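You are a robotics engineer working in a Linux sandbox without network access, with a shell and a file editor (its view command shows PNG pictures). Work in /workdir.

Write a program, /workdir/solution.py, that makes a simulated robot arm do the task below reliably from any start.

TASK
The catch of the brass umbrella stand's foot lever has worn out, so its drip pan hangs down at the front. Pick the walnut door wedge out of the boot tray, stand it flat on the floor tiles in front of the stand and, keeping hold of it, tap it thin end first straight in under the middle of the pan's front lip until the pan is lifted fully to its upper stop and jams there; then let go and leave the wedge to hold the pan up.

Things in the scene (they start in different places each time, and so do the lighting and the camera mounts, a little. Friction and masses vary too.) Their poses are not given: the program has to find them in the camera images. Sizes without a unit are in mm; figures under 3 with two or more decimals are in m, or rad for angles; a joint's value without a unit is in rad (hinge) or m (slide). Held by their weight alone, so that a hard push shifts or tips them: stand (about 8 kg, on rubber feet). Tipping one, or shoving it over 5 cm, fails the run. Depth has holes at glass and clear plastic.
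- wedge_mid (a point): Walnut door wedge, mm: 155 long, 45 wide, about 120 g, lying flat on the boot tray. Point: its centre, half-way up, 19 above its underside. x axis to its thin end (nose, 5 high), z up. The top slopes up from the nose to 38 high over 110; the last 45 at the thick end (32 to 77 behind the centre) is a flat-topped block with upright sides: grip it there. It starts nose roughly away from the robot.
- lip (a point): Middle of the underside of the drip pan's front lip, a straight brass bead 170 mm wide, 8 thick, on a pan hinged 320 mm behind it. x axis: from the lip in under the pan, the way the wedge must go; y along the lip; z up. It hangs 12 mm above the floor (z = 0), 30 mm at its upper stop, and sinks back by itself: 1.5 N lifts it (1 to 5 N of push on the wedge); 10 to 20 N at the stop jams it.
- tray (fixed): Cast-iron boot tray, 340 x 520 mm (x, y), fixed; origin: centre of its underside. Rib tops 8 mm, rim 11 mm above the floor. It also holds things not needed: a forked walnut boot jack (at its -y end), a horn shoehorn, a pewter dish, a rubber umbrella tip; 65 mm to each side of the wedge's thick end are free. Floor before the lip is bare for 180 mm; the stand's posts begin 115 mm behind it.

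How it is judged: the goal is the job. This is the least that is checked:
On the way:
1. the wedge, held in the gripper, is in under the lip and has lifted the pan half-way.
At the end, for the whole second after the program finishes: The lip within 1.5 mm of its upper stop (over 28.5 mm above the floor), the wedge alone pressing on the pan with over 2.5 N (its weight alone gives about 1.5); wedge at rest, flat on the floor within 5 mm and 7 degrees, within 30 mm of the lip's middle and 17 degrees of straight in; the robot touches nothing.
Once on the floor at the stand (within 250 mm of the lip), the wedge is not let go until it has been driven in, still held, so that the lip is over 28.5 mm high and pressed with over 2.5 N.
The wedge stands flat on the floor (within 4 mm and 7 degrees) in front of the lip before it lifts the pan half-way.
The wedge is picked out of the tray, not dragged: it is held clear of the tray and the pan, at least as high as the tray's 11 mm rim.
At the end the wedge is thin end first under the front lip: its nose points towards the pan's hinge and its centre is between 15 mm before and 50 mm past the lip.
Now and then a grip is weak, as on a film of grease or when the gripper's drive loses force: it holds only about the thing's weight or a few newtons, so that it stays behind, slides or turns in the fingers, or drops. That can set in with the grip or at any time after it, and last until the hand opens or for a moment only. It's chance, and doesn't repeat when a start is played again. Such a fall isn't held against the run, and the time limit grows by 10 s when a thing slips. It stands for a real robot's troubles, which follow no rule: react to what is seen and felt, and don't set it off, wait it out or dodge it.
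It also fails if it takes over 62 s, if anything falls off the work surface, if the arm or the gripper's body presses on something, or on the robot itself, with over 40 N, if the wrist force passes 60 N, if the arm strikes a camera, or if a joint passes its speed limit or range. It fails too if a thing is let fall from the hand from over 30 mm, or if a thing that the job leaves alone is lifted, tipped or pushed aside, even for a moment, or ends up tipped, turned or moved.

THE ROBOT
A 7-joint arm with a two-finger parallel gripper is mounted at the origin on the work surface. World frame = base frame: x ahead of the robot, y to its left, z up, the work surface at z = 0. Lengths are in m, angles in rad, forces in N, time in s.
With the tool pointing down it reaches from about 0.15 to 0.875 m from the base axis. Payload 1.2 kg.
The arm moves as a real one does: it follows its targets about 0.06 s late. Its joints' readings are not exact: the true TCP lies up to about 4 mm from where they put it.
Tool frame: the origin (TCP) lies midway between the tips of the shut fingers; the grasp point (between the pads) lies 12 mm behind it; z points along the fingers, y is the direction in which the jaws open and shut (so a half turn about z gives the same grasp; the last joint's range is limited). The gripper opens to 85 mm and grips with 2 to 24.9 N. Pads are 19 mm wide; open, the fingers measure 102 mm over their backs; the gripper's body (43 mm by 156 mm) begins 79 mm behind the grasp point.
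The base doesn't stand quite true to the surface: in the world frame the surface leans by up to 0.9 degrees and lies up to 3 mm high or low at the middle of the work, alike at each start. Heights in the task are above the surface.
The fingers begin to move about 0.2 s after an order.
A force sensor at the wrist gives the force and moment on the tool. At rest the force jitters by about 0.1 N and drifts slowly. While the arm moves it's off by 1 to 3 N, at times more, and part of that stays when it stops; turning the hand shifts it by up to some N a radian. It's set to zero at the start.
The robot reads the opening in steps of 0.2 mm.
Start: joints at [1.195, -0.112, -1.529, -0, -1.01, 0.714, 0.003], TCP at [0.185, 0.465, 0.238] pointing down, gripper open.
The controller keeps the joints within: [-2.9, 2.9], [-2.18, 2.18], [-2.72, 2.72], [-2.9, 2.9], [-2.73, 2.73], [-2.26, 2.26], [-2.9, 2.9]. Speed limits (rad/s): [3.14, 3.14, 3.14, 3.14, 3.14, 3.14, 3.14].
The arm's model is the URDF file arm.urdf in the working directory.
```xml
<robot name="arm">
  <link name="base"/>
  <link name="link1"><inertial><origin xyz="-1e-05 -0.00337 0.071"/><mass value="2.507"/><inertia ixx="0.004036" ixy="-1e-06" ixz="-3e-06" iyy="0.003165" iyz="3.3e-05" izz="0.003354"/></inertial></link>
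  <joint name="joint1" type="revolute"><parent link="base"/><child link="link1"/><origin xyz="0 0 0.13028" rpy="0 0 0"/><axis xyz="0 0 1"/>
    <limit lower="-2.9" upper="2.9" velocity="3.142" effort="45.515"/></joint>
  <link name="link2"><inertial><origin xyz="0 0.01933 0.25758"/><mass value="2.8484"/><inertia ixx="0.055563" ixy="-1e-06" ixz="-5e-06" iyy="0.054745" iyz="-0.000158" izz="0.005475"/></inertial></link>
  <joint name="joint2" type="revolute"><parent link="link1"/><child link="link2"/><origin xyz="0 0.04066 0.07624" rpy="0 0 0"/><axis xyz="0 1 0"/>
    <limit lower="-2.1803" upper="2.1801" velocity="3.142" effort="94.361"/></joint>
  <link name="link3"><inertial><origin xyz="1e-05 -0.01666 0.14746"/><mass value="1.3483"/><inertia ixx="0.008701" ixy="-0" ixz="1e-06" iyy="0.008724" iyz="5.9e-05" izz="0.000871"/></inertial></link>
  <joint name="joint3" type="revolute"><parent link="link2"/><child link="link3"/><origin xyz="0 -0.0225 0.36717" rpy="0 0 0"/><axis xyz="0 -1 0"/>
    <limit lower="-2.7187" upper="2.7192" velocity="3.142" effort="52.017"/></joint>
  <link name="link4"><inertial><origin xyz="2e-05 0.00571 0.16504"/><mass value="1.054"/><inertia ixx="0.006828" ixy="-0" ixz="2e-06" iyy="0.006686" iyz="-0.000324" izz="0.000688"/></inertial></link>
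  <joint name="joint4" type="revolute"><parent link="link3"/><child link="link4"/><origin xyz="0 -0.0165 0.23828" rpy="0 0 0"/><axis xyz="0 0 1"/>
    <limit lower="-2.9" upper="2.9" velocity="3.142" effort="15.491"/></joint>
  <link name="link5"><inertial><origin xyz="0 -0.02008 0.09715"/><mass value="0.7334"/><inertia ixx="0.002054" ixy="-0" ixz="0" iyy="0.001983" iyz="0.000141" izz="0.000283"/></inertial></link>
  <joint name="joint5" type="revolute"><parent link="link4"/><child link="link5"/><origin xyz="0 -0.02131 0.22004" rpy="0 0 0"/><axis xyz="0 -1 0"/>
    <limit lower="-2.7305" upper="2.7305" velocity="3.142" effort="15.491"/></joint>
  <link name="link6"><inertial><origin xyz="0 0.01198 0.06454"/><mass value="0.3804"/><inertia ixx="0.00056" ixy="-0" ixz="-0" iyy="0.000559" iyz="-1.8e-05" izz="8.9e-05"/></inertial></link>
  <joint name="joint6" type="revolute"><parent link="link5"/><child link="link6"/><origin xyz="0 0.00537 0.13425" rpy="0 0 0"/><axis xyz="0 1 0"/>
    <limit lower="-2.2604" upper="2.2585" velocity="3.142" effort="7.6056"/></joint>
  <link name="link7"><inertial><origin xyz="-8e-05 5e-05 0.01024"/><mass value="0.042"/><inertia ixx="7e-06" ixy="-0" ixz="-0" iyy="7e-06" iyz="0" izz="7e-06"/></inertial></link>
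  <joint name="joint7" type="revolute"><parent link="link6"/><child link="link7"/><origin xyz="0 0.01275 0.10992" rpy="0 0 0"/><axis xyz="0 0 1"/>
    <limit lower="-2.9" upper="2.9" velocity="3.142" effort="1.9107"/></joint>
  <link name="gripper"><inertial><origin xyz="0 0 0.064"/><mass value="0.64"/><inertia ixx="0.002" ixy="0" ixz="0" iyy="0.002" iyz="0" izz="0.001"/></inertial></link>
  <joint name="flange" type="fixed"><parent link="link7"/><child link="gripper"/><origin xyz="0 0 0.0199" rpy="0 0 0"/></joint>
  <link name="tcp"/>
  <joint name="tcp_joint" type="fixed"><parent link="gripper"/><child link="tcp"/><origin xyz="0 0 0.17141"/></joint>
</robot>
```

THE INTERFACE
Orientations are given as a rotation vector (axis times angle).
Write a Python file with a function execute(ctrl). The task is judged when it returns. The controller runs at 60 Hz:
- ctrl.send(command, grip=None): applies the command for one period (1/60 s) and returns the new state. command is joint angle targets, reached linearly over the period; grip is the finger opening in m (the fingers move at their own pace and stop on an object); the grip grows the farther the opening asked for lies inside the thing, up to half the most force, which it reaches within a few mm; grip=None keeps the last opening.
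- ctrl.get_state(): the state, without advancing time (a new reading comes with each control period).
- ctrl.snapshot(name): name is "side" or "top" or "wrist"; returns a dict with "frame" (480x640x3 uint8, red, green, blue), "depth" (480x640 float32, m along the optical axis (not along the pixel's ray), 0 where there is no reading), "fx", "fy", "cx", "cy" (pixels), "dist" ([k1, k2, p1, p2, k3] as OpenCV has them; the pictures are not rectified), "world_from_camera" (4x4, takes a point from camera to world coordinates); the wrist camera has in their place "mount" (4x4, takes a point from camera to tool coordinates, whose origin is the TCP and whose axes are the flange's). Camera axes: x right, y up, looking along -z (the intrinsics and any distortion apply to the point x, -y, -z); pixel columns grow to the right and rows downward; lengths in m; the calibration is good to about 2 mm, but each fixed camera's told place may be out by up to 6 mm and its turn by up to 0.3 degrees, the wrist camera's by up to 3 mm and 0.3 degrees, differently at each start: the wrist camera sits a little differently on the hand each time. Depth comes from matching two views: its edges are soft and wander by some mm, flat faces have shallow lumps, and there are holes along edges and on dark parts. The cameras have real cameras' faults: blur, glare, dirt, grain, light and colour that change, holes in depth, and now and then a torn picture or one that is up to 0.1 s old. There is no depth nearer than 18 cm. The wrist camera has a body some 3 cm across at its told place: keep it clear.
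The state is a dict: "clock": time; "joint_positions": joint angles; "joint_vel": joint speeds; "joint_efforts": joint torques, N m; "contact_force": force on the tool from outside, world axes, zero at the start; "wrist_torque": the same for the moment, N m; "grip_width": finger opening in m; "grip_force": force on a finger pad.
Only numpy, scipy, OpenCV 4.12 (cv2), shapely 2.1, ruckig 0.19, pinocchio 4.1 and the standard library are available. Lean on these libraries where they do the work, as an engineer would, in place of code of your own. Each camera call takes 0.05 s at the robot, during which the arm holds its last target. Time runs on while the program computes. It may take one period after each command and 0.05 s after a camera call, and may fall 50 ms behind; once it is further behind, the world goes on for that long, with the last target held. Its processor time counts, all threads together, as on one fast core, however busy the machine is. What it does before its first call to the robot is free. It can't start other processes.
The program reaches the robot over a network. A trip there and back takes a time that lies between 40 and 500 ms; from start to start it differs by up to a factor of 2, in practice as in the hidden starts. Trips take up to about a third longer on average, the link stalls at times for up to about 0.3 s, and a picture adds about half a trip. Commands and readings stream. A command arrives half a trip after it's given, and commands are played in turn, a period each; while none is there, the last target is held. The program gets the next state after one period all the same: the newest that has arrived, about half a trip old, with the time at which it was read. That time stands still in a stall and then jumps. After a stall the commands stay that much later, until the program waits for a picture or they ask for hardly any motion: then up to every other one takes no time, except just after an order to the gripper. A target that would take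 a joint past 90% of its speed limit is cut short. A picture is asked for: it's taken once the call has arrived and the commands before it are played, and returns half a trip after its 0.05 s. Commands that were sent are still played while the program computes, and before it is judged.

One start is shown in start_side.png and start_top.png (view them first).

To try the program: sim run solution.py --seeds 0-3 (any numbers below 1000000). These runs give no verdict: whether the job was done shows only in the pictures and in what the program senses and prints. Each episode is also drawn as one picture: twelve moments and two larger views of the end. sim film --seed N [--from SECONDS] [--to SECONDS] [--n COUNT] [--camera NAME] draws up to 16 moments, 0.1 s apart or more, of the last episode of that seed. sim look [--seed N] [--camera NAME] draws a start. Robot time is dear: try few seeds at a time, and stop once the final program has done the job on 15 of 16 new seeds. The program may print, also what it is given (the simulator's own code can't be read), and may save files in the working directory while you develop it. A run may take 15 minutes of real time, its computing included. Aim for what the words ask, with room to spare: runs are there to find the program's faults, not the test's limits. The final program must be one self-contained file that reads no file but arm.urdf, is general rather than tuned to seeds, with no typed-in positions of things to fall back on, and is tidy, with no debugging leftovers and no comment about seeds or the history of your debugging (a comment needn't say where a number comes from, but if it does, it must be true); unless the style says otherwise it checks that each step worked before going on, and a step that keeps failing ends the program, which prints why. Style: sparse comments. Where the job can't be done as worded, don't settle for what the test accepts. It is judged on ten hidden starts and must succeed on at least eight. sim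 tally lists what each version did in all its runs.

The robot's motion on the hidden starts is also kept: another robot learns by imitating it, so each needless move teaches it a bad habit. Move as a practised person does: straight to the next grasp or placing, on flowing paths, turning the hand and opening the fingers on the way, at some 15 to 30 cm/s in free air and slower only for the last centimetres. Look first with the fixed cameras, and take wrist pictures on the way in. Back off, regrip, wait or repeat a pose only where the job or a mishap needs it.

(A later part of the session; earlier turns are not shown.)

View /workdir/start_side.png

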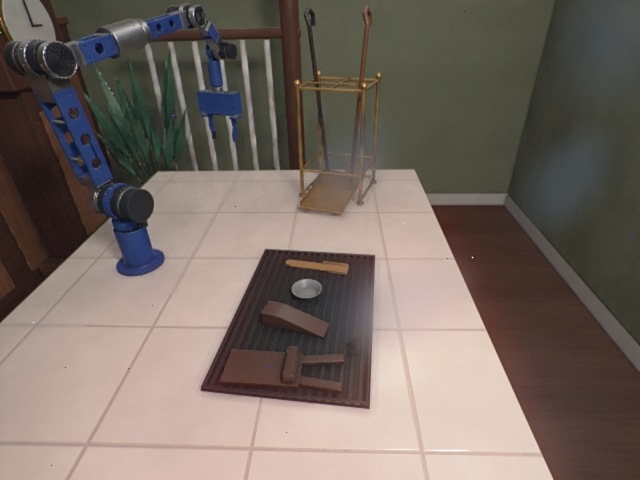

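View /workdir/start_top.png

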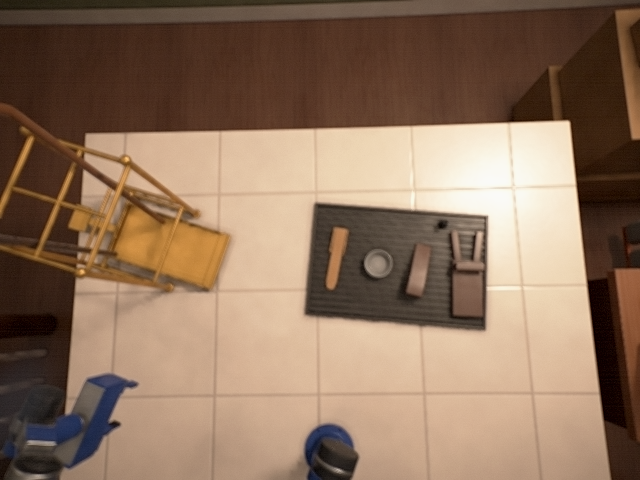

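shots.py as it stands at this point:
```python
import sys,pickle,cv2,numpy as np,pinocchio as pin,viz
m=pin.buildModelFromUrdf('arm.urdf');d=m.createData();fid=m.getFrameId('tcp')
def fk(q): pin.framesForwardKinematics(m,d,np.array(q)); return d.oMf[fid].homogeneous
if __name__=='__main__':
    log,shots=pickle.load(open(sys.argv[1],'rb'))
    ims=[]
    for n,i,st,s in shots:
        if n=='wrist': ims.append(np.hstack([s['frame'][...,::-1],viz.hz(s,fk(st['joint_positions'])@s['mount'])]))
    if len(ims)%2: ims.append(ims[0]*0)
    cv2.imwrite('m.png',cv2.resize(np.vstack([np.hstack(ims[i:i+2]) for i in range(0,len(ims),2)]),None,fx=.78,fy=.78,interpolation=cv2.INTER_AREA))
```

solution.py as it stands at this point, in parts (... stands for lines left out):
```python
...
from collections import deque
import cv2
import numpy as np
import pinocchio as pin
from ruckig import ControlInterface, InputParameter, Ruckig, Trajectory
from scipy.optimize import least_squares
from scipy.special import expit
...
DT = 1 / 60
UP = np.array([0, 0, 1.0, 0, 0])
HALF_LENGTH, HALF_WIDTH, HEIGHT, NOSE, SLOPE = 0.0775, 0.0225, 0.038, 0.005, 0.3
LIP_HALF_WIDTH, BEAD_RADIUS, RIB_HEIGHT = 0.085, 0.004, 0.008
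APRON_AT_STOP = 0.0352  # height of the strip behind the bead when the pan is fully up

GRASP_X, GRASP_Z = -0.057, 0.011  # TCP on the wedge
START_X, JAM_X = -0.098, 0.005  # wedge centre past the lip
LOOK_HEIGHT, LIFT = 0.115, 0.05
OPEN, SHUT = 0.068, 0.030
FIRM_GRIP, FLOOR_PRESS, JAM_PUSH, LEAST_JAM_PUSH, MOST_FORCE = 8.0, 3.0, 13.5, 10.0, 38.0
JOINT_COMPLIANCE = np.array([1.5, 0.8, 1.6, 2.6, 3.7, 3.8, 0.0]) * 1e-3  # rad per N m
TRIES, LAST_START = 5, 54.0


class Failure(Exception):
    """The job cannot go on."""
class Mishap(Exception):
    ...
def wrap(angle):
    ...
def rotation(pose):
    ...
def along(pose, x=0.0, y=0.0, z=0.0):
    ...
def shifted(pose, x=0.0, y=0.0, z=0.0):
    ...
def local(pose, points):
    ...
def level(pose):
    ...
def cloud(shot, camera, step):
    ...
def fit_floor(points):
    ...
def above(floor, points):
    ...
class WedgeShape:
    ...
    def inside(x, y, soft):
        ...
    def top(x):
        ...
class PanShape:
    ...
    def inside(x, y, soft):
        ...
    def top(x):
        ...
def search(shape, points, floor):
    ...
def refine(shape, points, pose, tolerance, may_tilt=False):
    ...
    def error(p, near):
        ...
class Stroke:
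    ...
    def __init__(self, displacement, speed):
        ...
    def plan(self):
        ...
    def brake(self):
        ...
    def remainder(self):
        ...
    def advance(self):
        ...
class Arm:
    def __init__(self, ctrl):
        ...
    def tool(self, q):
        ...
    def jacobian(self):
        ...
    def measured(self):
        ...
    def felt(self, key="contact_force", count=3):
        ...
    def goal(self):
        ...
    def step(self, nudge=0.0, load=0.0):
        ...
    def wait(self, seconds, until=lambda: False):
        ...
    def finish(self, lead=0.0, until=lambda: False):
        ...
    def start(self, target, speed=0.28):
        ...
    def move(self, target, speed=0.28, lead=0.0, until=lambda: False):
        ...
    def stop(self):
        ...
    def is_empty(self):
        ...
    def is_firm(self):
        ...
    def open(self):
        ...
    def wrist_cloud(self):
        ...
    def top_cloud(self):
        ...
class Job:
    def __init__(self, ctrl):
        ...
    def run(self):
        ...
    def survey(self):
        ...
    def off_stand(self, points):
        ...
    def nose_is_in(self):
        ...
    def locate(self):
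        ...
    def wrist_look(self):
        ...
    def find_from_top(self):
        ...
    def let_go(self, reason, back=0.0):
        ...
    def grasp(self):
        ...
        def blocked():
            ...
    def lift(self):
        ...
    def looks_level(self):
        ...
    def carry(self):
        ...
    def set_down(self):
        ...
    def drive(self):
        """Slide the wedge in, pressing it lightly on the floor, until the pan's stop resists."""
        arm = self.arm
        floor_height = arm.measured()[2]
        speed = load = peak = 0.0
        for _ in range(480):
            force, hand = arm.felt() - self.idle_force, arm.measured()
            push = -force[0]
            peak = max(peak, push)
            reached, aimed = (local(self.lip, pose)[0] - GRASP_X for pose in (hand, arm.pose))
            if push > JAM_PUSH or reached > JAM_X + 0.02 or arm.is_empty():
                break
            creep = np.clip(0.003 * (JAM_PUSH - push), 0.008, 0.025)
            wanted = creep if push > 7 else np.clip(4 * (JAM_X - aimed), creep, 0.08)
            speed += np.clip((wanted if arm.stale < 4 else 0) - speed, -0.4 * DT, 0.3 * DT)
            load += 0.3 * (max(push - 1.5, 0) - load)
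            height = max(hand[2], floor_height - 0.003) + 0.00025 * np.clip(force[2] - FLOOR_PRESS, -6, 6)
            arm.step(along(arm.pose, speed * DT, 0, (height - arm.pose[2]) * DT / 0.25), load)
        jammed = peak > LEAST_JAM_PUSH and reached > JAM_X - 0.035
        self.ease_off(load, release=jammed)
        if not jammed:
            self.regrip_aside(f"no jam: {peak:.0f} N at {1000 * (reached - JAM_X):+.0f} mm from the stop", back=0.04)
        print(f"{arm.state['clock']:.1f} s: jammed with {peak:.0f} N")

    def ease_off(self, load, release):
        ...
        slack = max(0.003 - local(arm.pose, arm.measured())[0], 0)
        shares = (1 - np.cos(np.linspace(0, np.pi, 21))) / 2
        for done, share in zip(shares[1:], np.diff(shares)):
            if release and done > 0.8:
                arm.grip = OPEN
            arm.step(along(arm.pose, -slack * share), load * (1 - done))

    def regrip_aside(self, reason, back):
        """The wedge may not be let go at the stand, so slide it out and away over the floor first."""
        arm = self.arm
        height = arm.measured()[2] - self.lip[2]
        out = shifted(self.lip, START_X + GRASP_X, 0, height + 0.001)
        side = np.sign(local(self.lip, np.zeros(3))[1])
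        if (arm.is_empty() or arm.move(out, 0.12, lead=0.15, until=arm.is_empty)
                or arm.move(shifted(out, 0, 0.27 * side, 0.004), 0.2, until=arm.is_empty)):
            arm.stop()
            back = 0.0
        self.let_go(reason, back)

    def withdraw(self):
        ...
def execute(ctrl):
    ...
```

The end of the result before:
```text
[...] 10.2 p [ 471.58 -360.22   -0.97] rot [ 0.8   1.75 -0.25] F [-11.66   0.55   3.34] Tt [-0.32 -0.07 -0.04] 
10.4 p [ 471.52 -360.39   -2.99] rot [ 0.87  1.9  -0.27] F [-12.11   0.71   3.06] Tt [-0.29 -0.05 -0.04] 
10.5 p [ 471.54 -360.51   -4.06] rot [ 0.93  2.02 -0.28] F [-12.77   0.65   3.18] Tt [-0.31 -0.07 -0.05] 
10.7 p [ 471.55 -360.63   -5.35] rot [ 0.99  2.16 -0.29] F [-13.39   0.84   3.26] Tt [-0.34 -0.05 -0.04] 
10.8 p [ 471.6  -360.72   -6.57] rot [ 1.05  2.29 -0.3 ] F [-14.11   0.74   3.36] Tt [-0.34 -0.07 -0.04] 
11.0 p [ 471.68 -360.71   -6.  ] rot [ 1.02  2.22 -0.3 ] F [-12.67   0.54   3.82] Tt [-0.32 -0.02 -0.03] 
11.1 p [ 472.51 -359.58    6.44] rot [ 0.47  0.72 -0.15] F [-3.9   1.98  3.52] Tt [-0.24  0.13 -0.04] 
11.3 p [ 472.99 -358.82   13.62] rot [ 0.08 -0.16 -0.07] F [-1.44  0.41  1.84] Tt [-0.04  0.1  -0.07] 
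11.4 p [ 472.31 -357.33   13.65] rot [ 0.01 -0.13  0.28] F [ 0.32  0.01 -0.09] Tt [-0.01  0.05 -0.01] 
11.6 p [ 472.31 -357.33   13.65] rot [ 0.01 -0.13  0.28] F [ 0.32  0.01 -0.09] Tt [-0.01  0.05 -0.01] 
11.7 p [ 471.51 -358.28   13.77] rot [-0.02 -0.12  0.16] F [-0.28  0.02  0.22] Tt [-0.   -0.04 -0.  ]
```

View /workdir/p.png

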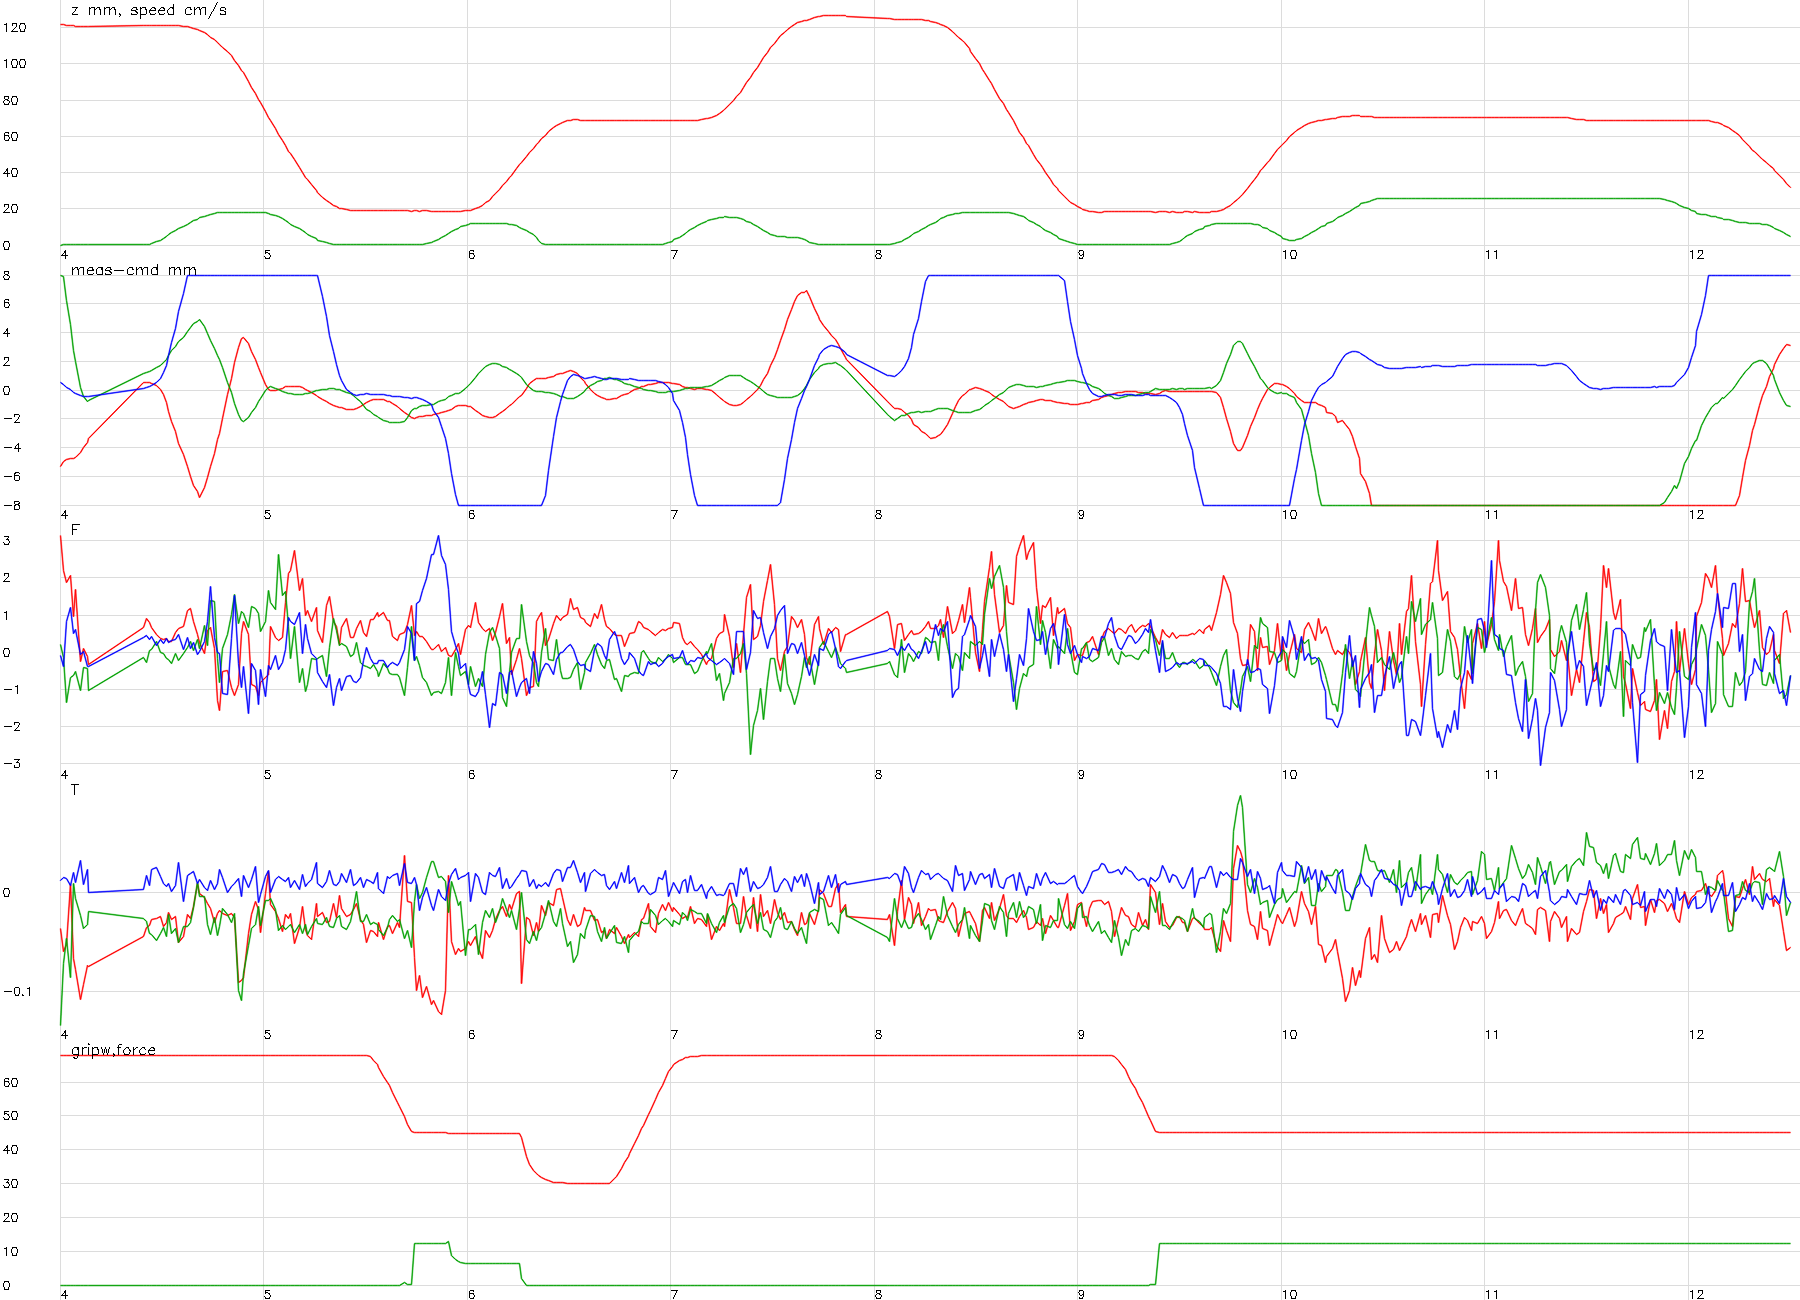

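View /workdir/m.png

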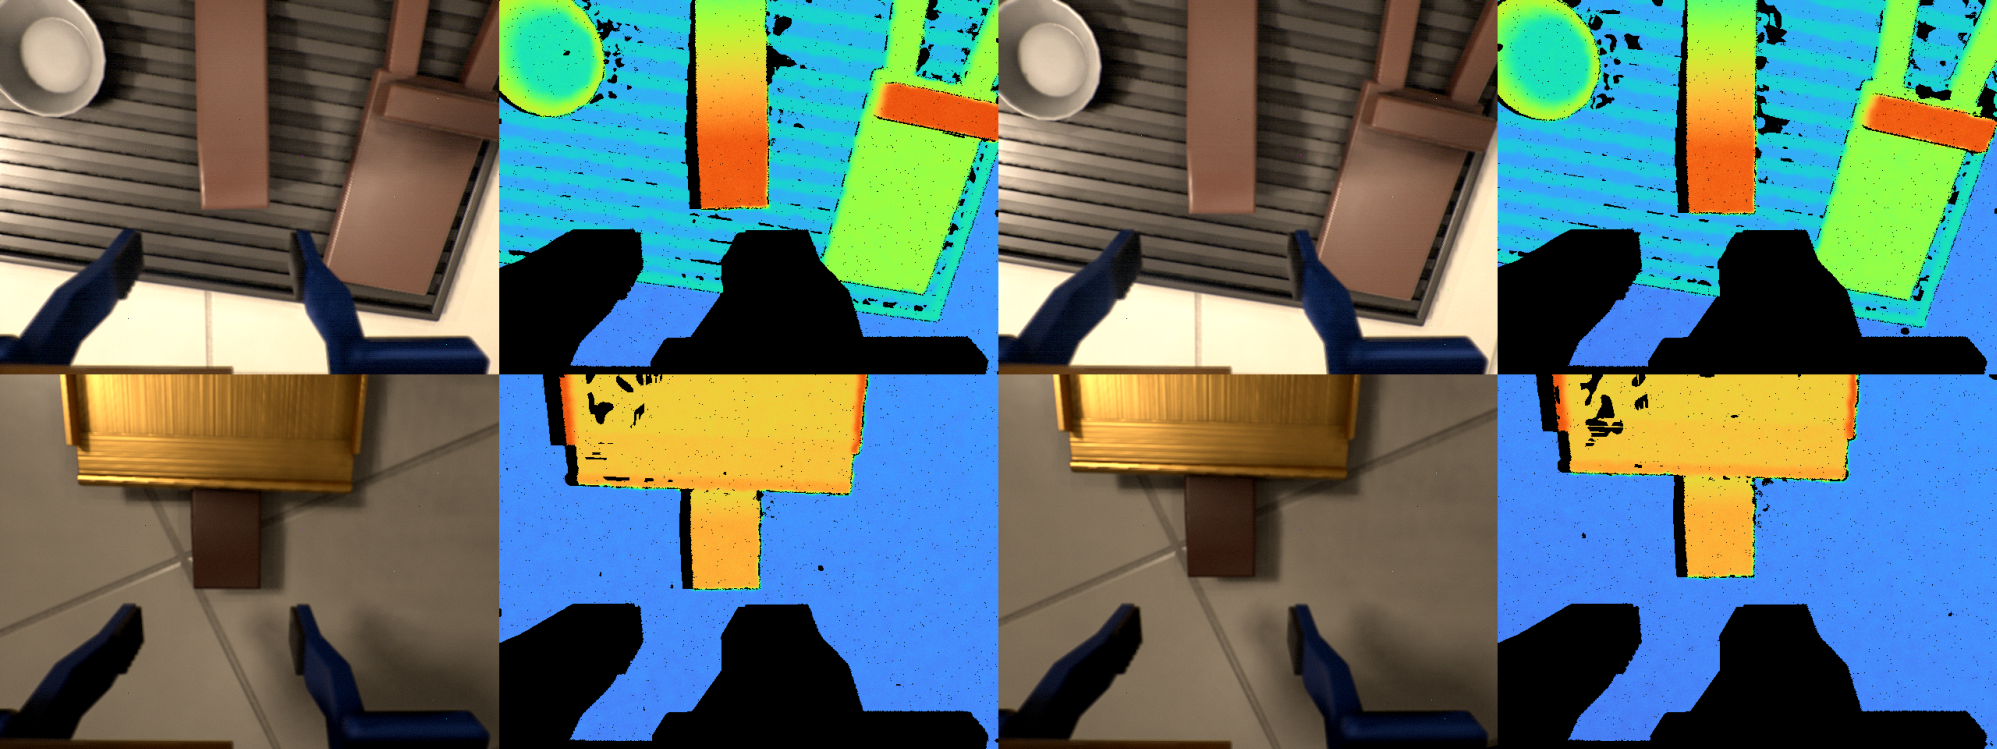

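```bash
cd /workdir; cat > pull.py <<'E'

class J2(Job):
    extra=0.003; rel=True
    def ease_off(self, load, release):
        arm=self.arm; arm.step(load=load); self.xj=local(self.lip,arm.measured())[0]
        if self.extra is None:
            arm.grip=OPEN
            for _ in range(14): arm.step(load=load)
        slack=max((self.extra or 0)-local(arm.pose,arm.measured())[0],0)
        shares=(1-np.cos(np.linspace(0,np.pi,21)))/2
        for done,share in zip(shares[1:],np.diff(shares)):
            if self.rel and done>.8: arm.grip=OPEN
            arm.step(along(arm.pose,-slack*share),load*(1-done))
def execute(ctrl):
    j=J2(ctrl); a=j.arm
    j.survey();j.locate();j.grasp();j.lift();j.carry();j.set_down()
    for name,extra,rel,w in [('held',-.002,False,0),('resid5 2s',-.002,True,1.5),('eased 2s',.003,True,1.5),('loaded 2s',None,True,1.5),('resid5 6s',-.002,True,5.5),('resid5 .5s',-.002,True,.3)]:
        j.extra=extra;j.rel=rel; j.drive()
        if rel:
            a.open(); a.grip=.052; a.wait(w); j.idle_force=a.felt(count=15); a.grip=SHUT; a.wait(1,a.is_firm)
        X=[];F=[];x0=local(j.lip,a.measured())[0]
        for i in range(260):
            f=a.felt()-j.idle_force; h=a.measured()
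            a.step(along(a.pose,-.005*DT,0,(h[2]+.00025*np.clip(f[2]-1,-6,6)-a.pose[2])*DT/.25))
            X.append((local(j.lip,h)[0]-x0)*1000);F.append(f)
            if X[-1]<-6: break
        F=np.array(F);k=F[:,0].argmax()
        print(name,'xjam %.1f peak %.1f (Fz %.1f) at %.1f mm, slide %.1f (Fz %.1f)'%((j.xj-GRASP_X)*1000,F[k,0],F[k,2],X[k],F[-15:,0].mean(),F[-15:,2].mean()))
        if a.state['clock']>55: break
E
cat solution.py pull.py rec.py > dev.py; sim run dev.py --seeds 7-8
```

```text
seed 7: ran (48.65 s, 0.3 s of it while the program computed)
  peaks (forces smoothed over 0.04 s; joint_speed as a share of its limit): {'wrist_N': 15.78, 'joint_speed': 0.32}
  printed:
    11.4 s: jammed with 14 N
    held xjam 2.5 peak 0.8 (Fz 1.6) at -3.6 mm, slide 0.5 (Fz 1.3)
    15.9 s: jammed with 14 N
    resid5 2s xjam 3.3 peak 1.0 (Fz -0.8) at -0.7 mm, slide 0.6 (Fz 0.9)
    22.4 s: jammed with 14 N
    eased 2s xjam 5.1 peak 0.9 (Fz -0.5) at -0.8 mm, slide 0.5 (Fz 0.7)
    28.6 s: jammed with 14 N
    loaded 2s xjam 2.2 peak 0.9 (Fz -0.8) at -0.7 mm, slide 0.5 (Fz 0.8)
    34.2 s: jammed with 14 N
    resid5 6s xjam 2.2 peak 1.0 (Fz -1.5) at -0.4 mm, slide 0.5 (Fz 0.9)
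    43.7 s: jammed with 14 N
    resid5 .5s xjam 7.6 peak 0.9 (Fz -1.1) at -0.4 mm, slide 0.7 (Fz 1.0)
    log /workdir/data/r_16247333.pkl end 47.0667
seed 8: ran (47.21 s, 0.3 s of it while the program computed)
  peaks (forces smoothed over 0.04 s; joint_speed as a share of its limit): {'wrist_N': 15.37, 'joint_speed': 0.25}
  printed:
    12.7 s: jammed with 14 N
    held xjam 1.0 peak 0.1 (Fz -1.7) at -0.2 mm, slide -0.5 (Fz 0.2)
    16.6 s: jammed with 14 N
    resid5 2s xjam 1.3 peak 0.9 (Fz -0.6) at -0.4 mm, slide 0.4 (Fz 1.0)
    22.5 s: jammed with 14 N
    eased 2s xjam 3.2 peak 0.8 (Fz 0.4) at -3.7 mm, slide 0.5 (Fz 1.0)
    28.3 s: jammed with 14 N
    loaded 2s xjam 0.6 peak 1.1 (Fz -0.1) at -0.5 mm, slide 0.4 (Fz 1.0)
    33.6 s: jammed with 14 N
    resid5 6s xjam 0.8 peak 0.9 (Fz -0.5) at -0.5 mm, slide 0.4 (Fz 0.9)
    43.2 s: jammed with 14 N
    resid5 .5s xjam 2.9 peak 1.0 (Fz -1.9) at 0.0 mm, slide 0.2 (Fz 0.6)
    log /workdir/data/r_16242910.pkl end 45.725
seed 7 drawn, picture: /workdir/pics/film_22_7.png
seed 8 drawn, picture: /workdir/pics/film_22_8.png
2 run
```

```bash
cd /workdir; cat > fx.py <<'E'
import sys,pickle,numpy as np,pinocchio as pin
from shots import fk
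np.set_printoptions(precision=2,suppress=True,linewidth=220)
log,shots=pickle.load(open(sys.argv[1],'rb'))
t=np.array([l[2]['clock'] for l in log]); a,b=np.searchsorted(t,[float(sys.argv[2]),float(sys.argv[3])]); n=int(sys.argv[4])
M0=fk(log[a][2]['joint_positions']); R=pin.rpy.rpyToMatrix(0,0,np.arctan2(-M0[0,1],M0[1,1]))
for i in range(a,b,n):
    M=fk(log[i][2]['joint_positions']);L=log[i-n//2:i+n//2+1]
    F=np.mean([l[2]['contact_force'] for l in L],0);T=np.mean([l[2]['wrist_torque'] for l in L],0)
    g=lambda M:M[:3,3]-.012*M[:3,2]
    print(f'{t[i]:.2f} p',(g(M)-g(M0))@R*1000,'rot',np.degrees(pin.log3(M[:3,:3]@(R*[-1,1,-1]).T))@R,'F',F@R,'T',T@R,'w',round(log[i][2]['grip_width']*1000,1))
E
python3 fx.py data/r_16247333.pkl 7.6 13.2 6; python3 plot.py data/r_16247333.pkl 7 24
```

View /workdir/p.png

```text
7.61 p [0. 0. 0.] rot [-0.08 -0.1   0.  ] F [ 0.21 -0.08  0.67] T [ 0.01 -0.15  0.  ] w 44.9
7.70 p [-0.07 -0.04 -0.48] rot [-0.05 -0.08  0.02] F [0.01 0.16 5.92] T [ 0.05 -0.1   0.01] w 44.9
7.81 p [-0.08 -0.02 -0.51] rot [-0.04 -0.05  0.01] F [-0.27  0.18  9.85] T [ 0.04 -0.07 -0.  ] w 44.9
7.91 p [-0.08 -0.02 -0.52] rot [0.02 0.04 0.01] F [-0.76  0.61  8.39] T [-0.02  0.    0.  ] w 44.9
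8.00 p [ 0.57 -0.62 -0.49] rot [ 0.22  0.26 -0.11] F [-1.94  1.05  8.01] T [0.05 0.11 0.02] w 44.9
8.11 p [ 5.49 -2.3  -0.58] rot [ 0.04  0.6  -0.14] F [-1.65  0.48  6.18] T [0.02 0.17 0.01] w 44.9
8.21 p [13.64 -2.3  -0.6 ] rot [ 0.04  0.57 -0.2 ] F [-1.58  0.11  5.48] T [-0.    0.16 -0.  ] w 44.9
8.30 p [20.85 -2.46 -0.6 ] rot [ 0.04  0.59 -0.19] F [-1.81 -0.39  5.42] T [ 0.01  0.15 -0.  ] w 44.9
8.41 p [29.55 -2.52 -0.62] rot [ 0.04  0.58 -0.18] F [-1.41  0.29  5.04] T [ 0.01  0.14 -0.  ] w 44.9
8.50 p [36.86 -2.56 -0.62] rot [ 0.04  0.58 -0.18] F [-1.63  0.47  6.21] T [-0.02  0.22  0.  ] w 44.9
8.61 p [44.33 -2.52 -0.65] rot [ 0.09  0.75 -0.62] F [-2.33  0.    7.18] T [-0.09  0.38 -0.  ] w 44.9
8.71 p [52.13 -2.67 -0.66] rot [ 0.07  0.74 -0.6 ] F [-2.83 -0.38  5.83] T [-0.03  0.35 -0.  ] w 44.9
8.81 p [59.78 -2.74 -0.67] rot [ 0.07  0.74 -0.6 ] F [-3.07  0.01  6.17] T [0.02 0.35 0.  ] w 44.9
8.91 p [67.42 -2.81 -0.65] rot [ 0.04  0.68 -0.48] F [-2.52 -0.33  5.37] T [ 0.11  0.34 -0.  ] w 44.9
9.01 p [75.31 -2.85 -0.66] rot [ 0.06  0.7  -0.36] F [-1.81 -0.14  6.01] T [ 0.11  0.36 -0.  ] w 44.9
9.11 p [81.49 -2.87 -0.69] rot [ 0.06  0.73 -0.23] F [-2.21 -0.42  5.68] T [ 0.12  0.35 -0.  ] w 44.9
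9.21 p [86.23 -3.12 -0.69] rot [ 0.05  0.7  -0.18] F [-2.08 -0.51  5.56] T [0.13 0.34 0.  ] w 44.9
9.31 p [88.25 -2.99 -0.73] rot [ 0.08  0.76 -0.23] F [-2.84 -0.03  5.73] T [ 0.06  0.34 -0.01] w 44.9
9.41 p [90.86 -3.07 -0.69] rot [ 0.07  0.73 -0.3 ] F [-2.61  0.41  5.59] T [ 0.1   0.32 -0.  ] w 44.9
9.50 p [92.68 -3.09 -0.7 ] rot [ 0.06  0.72 -0.27] F [-2.65  0.19  5.65] T [ 0.13  0.33 -0.  ] w 44.9
9.61 p [95.59 -3.17 -0.69] rot [ 0.04  0.7  -0.21] F [-1.81  0.43  5.79] T [ 0.15  0.32 -0.  ] w 44.9
9.71 p [97.99 -3.19 -0.72] rot [ 0.06  0.74 -0.16] F [-3.18  0.16  6.66] T [ 0.07  0.47 -0.  ] w 44.9
9.81 p [98.65 -3.14 -0.76] rot [ 0.14  1.04 -0.2 ] F [-5.57  0.13  7.74] T [-0.13  0.85  0.  ] w 44.9
9.91 p [98.83 -3.11 -0.78] rot [ 0.16  1.12 -0.23] F [-6.46 -0.08  6.68] T [-0.15  1.02  0.01] w 44.9
10.01 p [98.94 -3.09 -0.78] rot [ 0.15  1.1  -0.25] F [-7.22  0.06  5.94] T [-0.08  1.16  0.01] w 44.9
10.11 p [99.2  -3.06 -0.78] rot [ 0.17  1.19 -0.26] F [-8.66  0.14  6.36] T [-0.14  1.41  0.01] w 44.9
10.20 p [99.38 -3.02 -0.8 ] rot [ 0.21  1.27 -0.27] F [-9.85  0.34  6.51] T [-0.17  1.63  0.02] w 44.9
10.31 p [99.46 -3.02 -0.8 ] rot [ 0.19  1.24 -0.28] F [-10.25   0.62   6.25] T [-0.07  1.73  0.01] w 44.9
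10.41 p [99.45 -3.01 -0.8 ] rot [ 0.19  1.23 -0.28] F [-10.82   0.51   5.97] T [-0.04  1.81  0.01] w 44.9
10.51 p [99.59 -3.03 -0.77] rot [ 0.19  1.25 -0.28] F [-11.43   0.54   6.14] T [-0.06  1.91  0.01] w 44.9
10.61 p [99.63 -3.02 -0.78] rot [ 0.19  1.27 -0.26] F [-11.79   0.69   6.15] T [-0.05  1.99  0.01] w 44.9
10.71 p [99.71 -3.04 -0.8 ] rot [ 0.19  1.26 -0.26] F [-12.2    0.69   5.99] T [-0.05  2.06  0.01] w 44.9
10.81 p [99.82 -3.02 -0.81] rot [ 0.2   1.29 -0.25] F [-12.72   0.68   6.17] T [-0.06  2.15  0.02] w 44.9
10.91 p [99.87 -3.03 -0.8 ] rot [ 0.21  1.31 -0.25] F [-13.1    0.66   6.06] T [-0.07  2.23  0.02] w 44.9
11.01 p [99.93 -3.04 -0.79] rot [ 0.21  1.33 -0.23] F [-13.34   0.59   6.09] T [-0.07  2.3   0.02] w 44.9
11.10 p [100.02  -3.05  -0.81] rot [ 0.22  1.36 -0.22] F [-13.85   0.66   6.06] T [-0.08  2.39  0.03] w 44.9
11.21 p [100.14  -3.04  -0.78] rot [ 0.24  1.4  -0.21] F [-14.43   0.68   6.41] T [-0.1   2.48  0.03] w 44.9
11.30 p [100.2   -3.04  -0.82] rot [ 0.23  1.38 -0.2 ] F [-13.38   0.61   6.75] T [-0.05  2.33  0.02] w 44.9
11.37 p [100.14  -3.07  -0.83] rot [ 0.23  1.22 -0.21] F [-10.09   1.58   6.46] T [0.14 1.85 0.01] w 44.9
11.37 p [100.14  -3.07  -0.83] rot [ 0.23  1.22 -0.21] F [-9.99  1.6   6.41] T [0.14 1.84 0.01] w 44.9
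11.37 p [100.14  -3.07  -0.83] rot [ 0.23  1.22 -0.21] F [-8.53  0.75  5.62] T [0.15 1.6  0.01] w 44.9
11.70 p [100.17  -3.07  -0.82] rot [-0.01  0.51 -0.3 ] F [-5.2  -1.97  3.45] T [0.08 1.05 0.  ] w 44.9
11.81 p [100.14  -3.05  -0.81] rot [-0.18  0.15 -0.32] F [-2.69 -2.69  2.  ] T [-0.06  0.59 -0.01] w 44.9
11.91 p [100.14  -2.99  -0.81] rot [-0.24  0.04 -0.31] F [-1.95 -3.92  0.16] T [-0.29  0.5  -0.06] w 44.9
11.93 p [100.15  -2.98  -0.81] rot [-0.24  0.03 -0.3 ] F [-2.01 -4.66 -0.84] T [-0.42  0.51 -0.1 ] w 44.9
12.11 p [100.16  -2.94  -0.77] rot [-0.34 -0.14 -0.23] F [-2.21 -5.21 -0.7 ] T [-0.49  0.52 -0.13] w 44.9
12.21 p [100.17  -2.92  -0.77] rot [-0.38 -0.2  -0.22] F [-2.1  -5.41 -0.45] T [-0.49  0.5  -0.14] w 44.9
12.31 p [100.15  -2.9   -0.78] rot [-0.41 -0.25 -0.21] F [-2.01 -5.57 -0.28] T [-0.5   0.48 -0.15] w 44.9
12.41 p [100.15  -2.85  -0.78] rot [-0.44 -0.29 -0.18] F [-1.92 -5.53 -0.03] T [-0.5   0.46 -0.16] w 44.9
12.50 p [100.14  -2.86  -0.79] rot [-0.47 -0.34 -0.17] F [-1.83 -5.54 -0.05] T [-0.5   0.43 -0.17] w 44.9
12.61 p [100.14  -2.78  -0.76] rot [-0.5  -0.39 -0.17] F [-1.46 -5.6  -0.21] T [-0.52  0.39 -0.19] w 44.9
12.70 p [100.12  -2.76  -0.78] rot [-0.52 -0.44 -0.16] F [-0.93 -5.55 -0.21] T [-0.52  0.32 -0.19] w 44.9
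12.81 p [100.06  -2.7   -0.77] rot [-0.53 -0.5  -0.17] F [-0.51 -5.39 -0.49] T [-0.51  0.25 -0.2 ] w 44.9
12.90 p [100.01  -2.56  -0.75] rot [-0.53 -0.55 -0.18] F [-0.13 -5.05 -0.6 ] T [-0.51  0.18 -0.22] w 44.9
13.01 p [99.88 -2.35 -0.75] rot [-0.53 -0.59 -0.18] F [ 0.07 -4.83 -0.58] T [-0.49  0.13 -0.24] w 44.9
13.11 p [98.23  0.53 -0.74] rot [-0.16 -0.35  0.21] F [-0.53 -1.5   1.39] T [-0.29  0.1  -0.09] w 44.9
```

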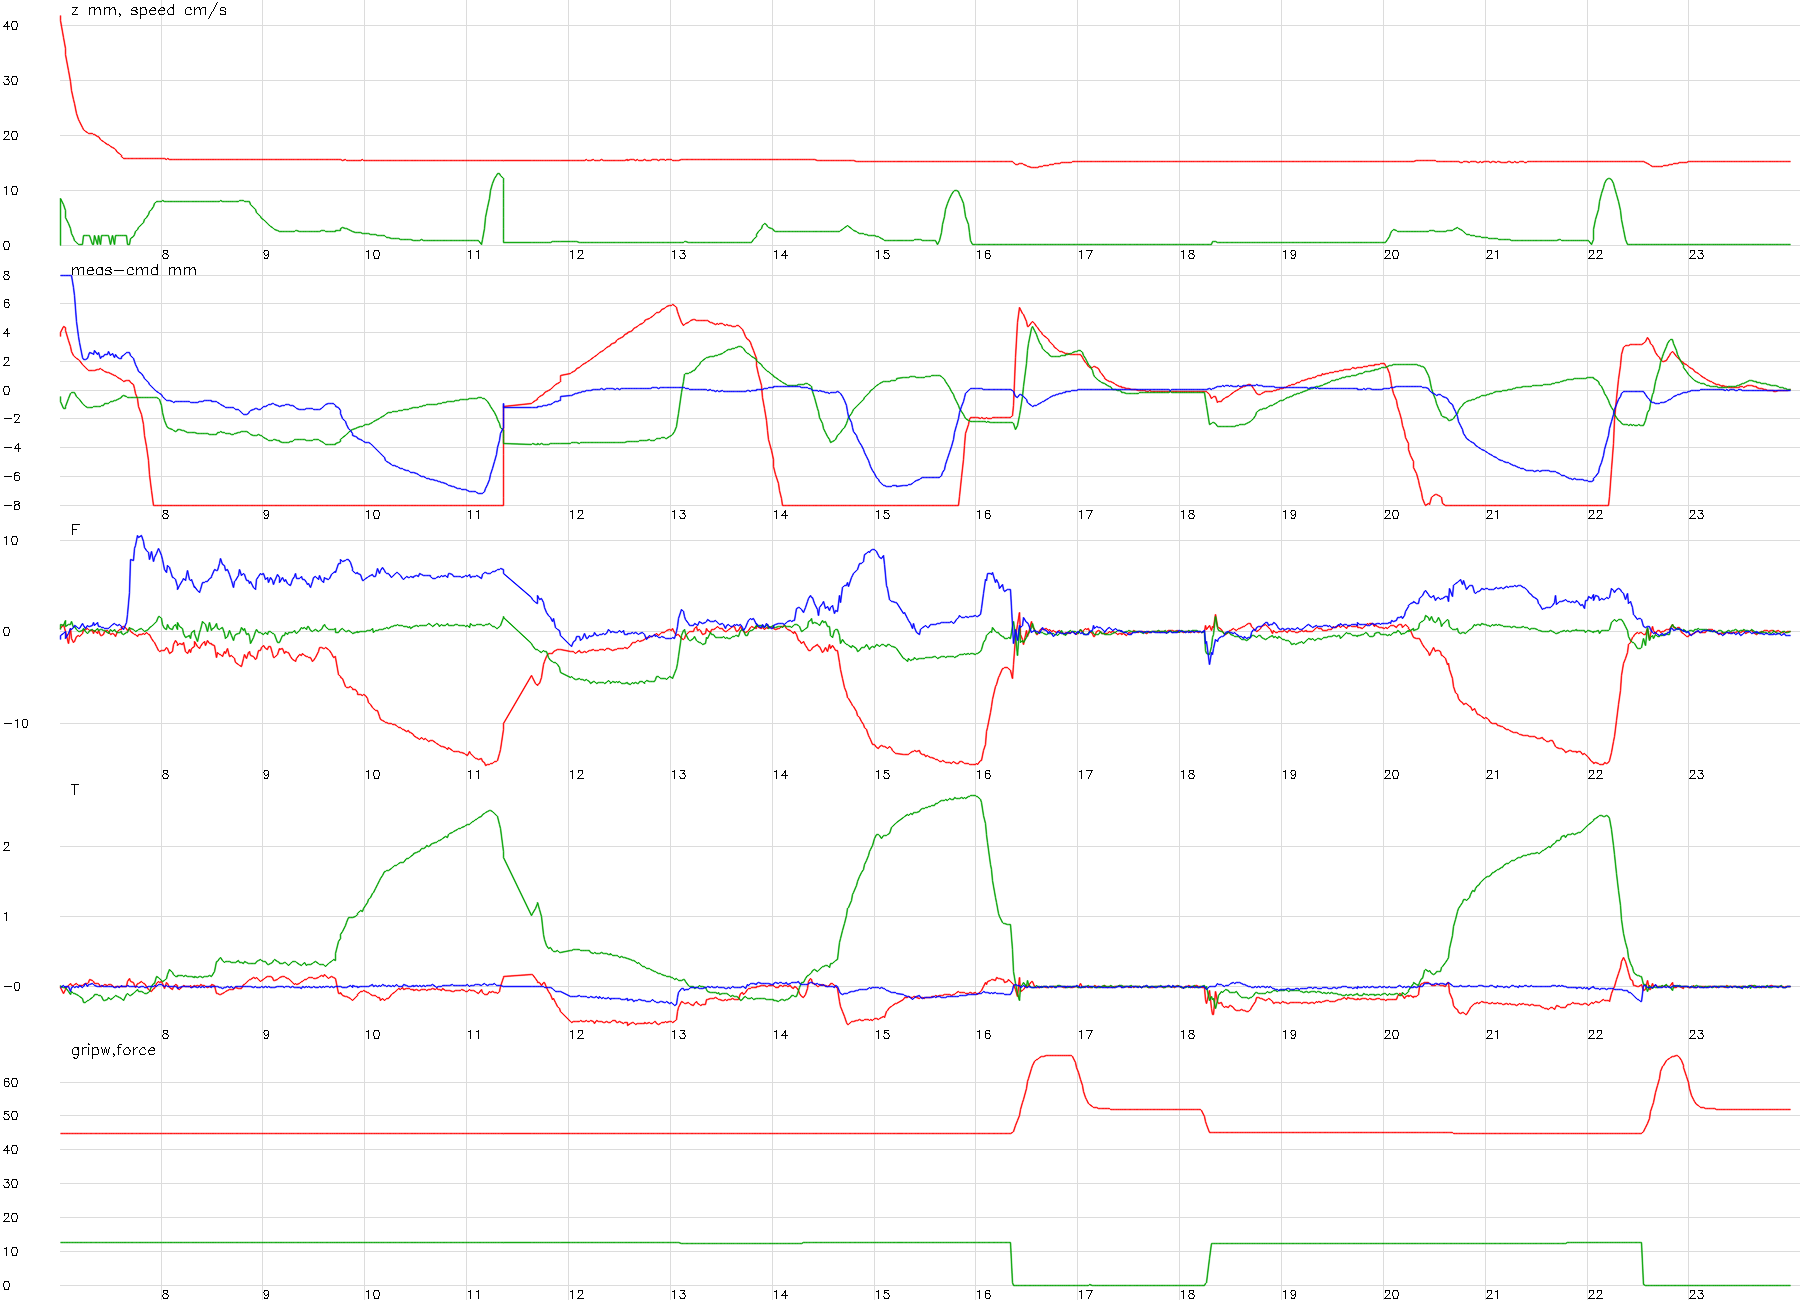

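```bash
cd /workdir; python3 - <<'E'
s=open('solution.py').read()
a=s.index("    def ease_off"); b=s.index("    def regrip_aside")
s=s[:a]+'''    def ease_off(self, load, release):
        """Take the spring out of the arm. The fingers part while some push is left, so they never tug at the jam."""
        arm = self.arm
        slack = max(0.002 - local(arm.pose, arm.measured())[0], 0)
        shares = (1 - np.cos(np.linspace(0, np.pi, 25))) / 2
        for done, share in zip(shares[1:], np.diff(shares)):
            if release and done > 0.12:
                arm.grip = OPEN
            arm.step(along(arm.pose, -slack * share), load * (1 - done))

'''+s[b:]
s=s.replace("8.0, 3.0, 13.5, 10.0, 38.0","8.0, 3.0, 15.0, 10.0, 38.0").replace("0.003 * (JAM_PUSH - push), 0.008, 0.025)","0.004 * (JAM_PUSH - push), 0.012, 0.03)")
open('solution.py','w').write(s)
E
cat > pull.py <<'E'

def execute(ctrl):
    j=Job(ctrl); a=j.arm
    j.survey();j.locate();j.grasp();j.lift();j.carry();j.set_down()
    def back(d):
        x0=local(j.lip,a.measured())[0]
        for i in range(200):
            f=a.felt()-j.idle_force; h=a.measured()
            a.step(along(a.pose,-.02*DT,0,(h[2]+.00025*np.clip(f[2]-1,-6,6)-a.pose[2])*DT/.25))
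            if local(j.lip,h)[0]-x0<-d: break
    def probe(name,w):
        a.open(); a.wait(.3); a.grip=.056; a.wait(w); f0=a.felt(count=20); t0=a.felt('wrist_torque',20); p0=a.pose; o=[]
        for i in range(300):
            a.step(along(a.pose,0,.005*DT)); y=local(p0,a.measured())[1]
            o.append((y*1000,-(a.felt()-f0)[1],-(a.felt('wrist_torque')-t0)[0]/.16))
            if y>.0105: break
        o=np.array(o); print(name,'peak side force %.1f N (from moment %.1f)'%(o[:,1].max(),o[:,2].max()),[(round(y,1),round(t,1)) for y,f,t in o[50::12].tolist()])
        a.move(p0); j.idle_force=a.felt(); a.grip=SHUT; a.wait(1,a.is_firm)
    j.drive(); probe('jam+2s',1.0); back(.005)
    probe('not jammed',.6); back(.01)
    j.drive(); probe('jam+7s',6.0)
E
cat solution.py pull.py rec.py > dev.py; sim run dev.py --seeds 7-9
```

```text
seed 7: ran (35.44 s, 0.3 s of it while the program computed)
  peaks (forces smoothed over 0.04 s; joint_speed as a share of its limit): {'wrist_N': 16.15, 'joint_speed': 0.23}
  printed:
    10.8 s: jammed with 15 N
    jam+2s peak side force 4.3 N (from moment 5.1) [(1.9, -0.0), (2.8, -0.0), (3.4, 0.0), (5.0, -0.0), (5.8, 0.3), (5.8, 0.6), (5.9, 0.9), (5.9, 2.3), (8.1, 3.6), (9.6, 4.8)]
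    not jammed peak side force 1.1 N (from moment 1.0) [(3.2, 0.0), (4.0, 0.3), (4.5, 0.3), (5.0, 0.3), (5.6, 0.4), (6.7, 0.8), (9.0, 0.9), (10.4, 0.9)]
    24.3 s: jammed with 15 N
    jam+7s peak side force 4.6 N (from moment 5.2) [(3.3, -0.0), (4.5, 0.0), (5.0, 0.4), (5.1, 0.5), (5.1, 1.2), (5.3, 2.6), (7.4, 3.7), (8.9, 4.9), (10.0, 5.1)]
    log /workdir/data/r_16388269.pkl end 34.0667
seed 8: ran (36.49 s, 0.25 s of it while the program computed)
  peaks (forces smoothed over 0.04 s; joint_speed as a share of its limit): {'wrist_N': 16.72, 'joint_speed': 0.25}
  printed:
    12.8 s: jammed with 15 N
    jam+2s peak side force 3.1 N (from moment 3.3) [(3.1, 0.0), (4.3, 0.0), (5.4, 0.0), (5.3, 0.8), (5.4, 1.4), (6.6, 1.4), (7.5, 2.0), (9.1, 2.6), (10.4, 3.3)]
    not jammed peak side force 0.7 N (from moment 0.7) [(3.4, 0.0), (4.6, -0.0), (5.1, 0.3), (5.7, 0.3), (6.3, 0.3), (7.3, 0.7), (8.5, 0.7), (10.2, 0.7)]
    25.6 s: jammed with 15 N
    jam+7s peak side force 3.0 N (from moment 3.4) [(3.4, -0.1), (4.5, -0.0), (5.5, 0.1), (5.5, 0.8), (5.6, 1.5), (6.8, 1.3), (7.7, 2.2), (9.5, 3.0)]
    log /workdir/data/r_16388527.pkl end 35.125
seed 9: ran (36.65 s, 0.28 s of it while the program computed)
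  peaks (forces smoothed over 0.04 s; joint_speed as a share of its limit): {'wrist_N': 17.17, 'joint_speed': 0.24}
  printed:
    12.2 s: jammed with 15 N
    jam+2s peak side force 5.0 N (from moment 5.7) [(2.9, -0.0), (3.7, 0.6), (3.7, 0.7), (3.7, 1.6), (4.4, 3.0), (6.4, 4.2), (7.6, 5.1), (8.5, 5.2), (9.4, 5.4), (10.3, 5.7)]
    not jammed peak side force 1.2 N (from moment 1.1) [(3.4, 0.0), (3.7, 0.3), (4.3, 0.3), (5.0, 0.4), (6.1, 0.8), (7.5, 1.0), (8.7, 1.0), (10.3, 1.0)]
    25.2 s: jammed with 15 N
    jam+7s peak side force 5.5 N (from moment 5.7) [(3.3, -0.0), (4.3, -0.0), (4.8, 0.4), (4.8, 0.4), (4.9, 1.0), (5.0, 2.7), (6.7, 4.4), (7.9, 5.3), (8.9, 5.4), (9.9, 5.6)]
    log /workdir/data/r_16390446.pkl end 35.25
seed 7 drawn, picture: /workdir/pics/film_25_7.png
seed 8 drawn, picture: /workdir/pics/film_25_8.png
seed 9 drawn, picture: /workdir/pics/film_25_9.png
3 run
```

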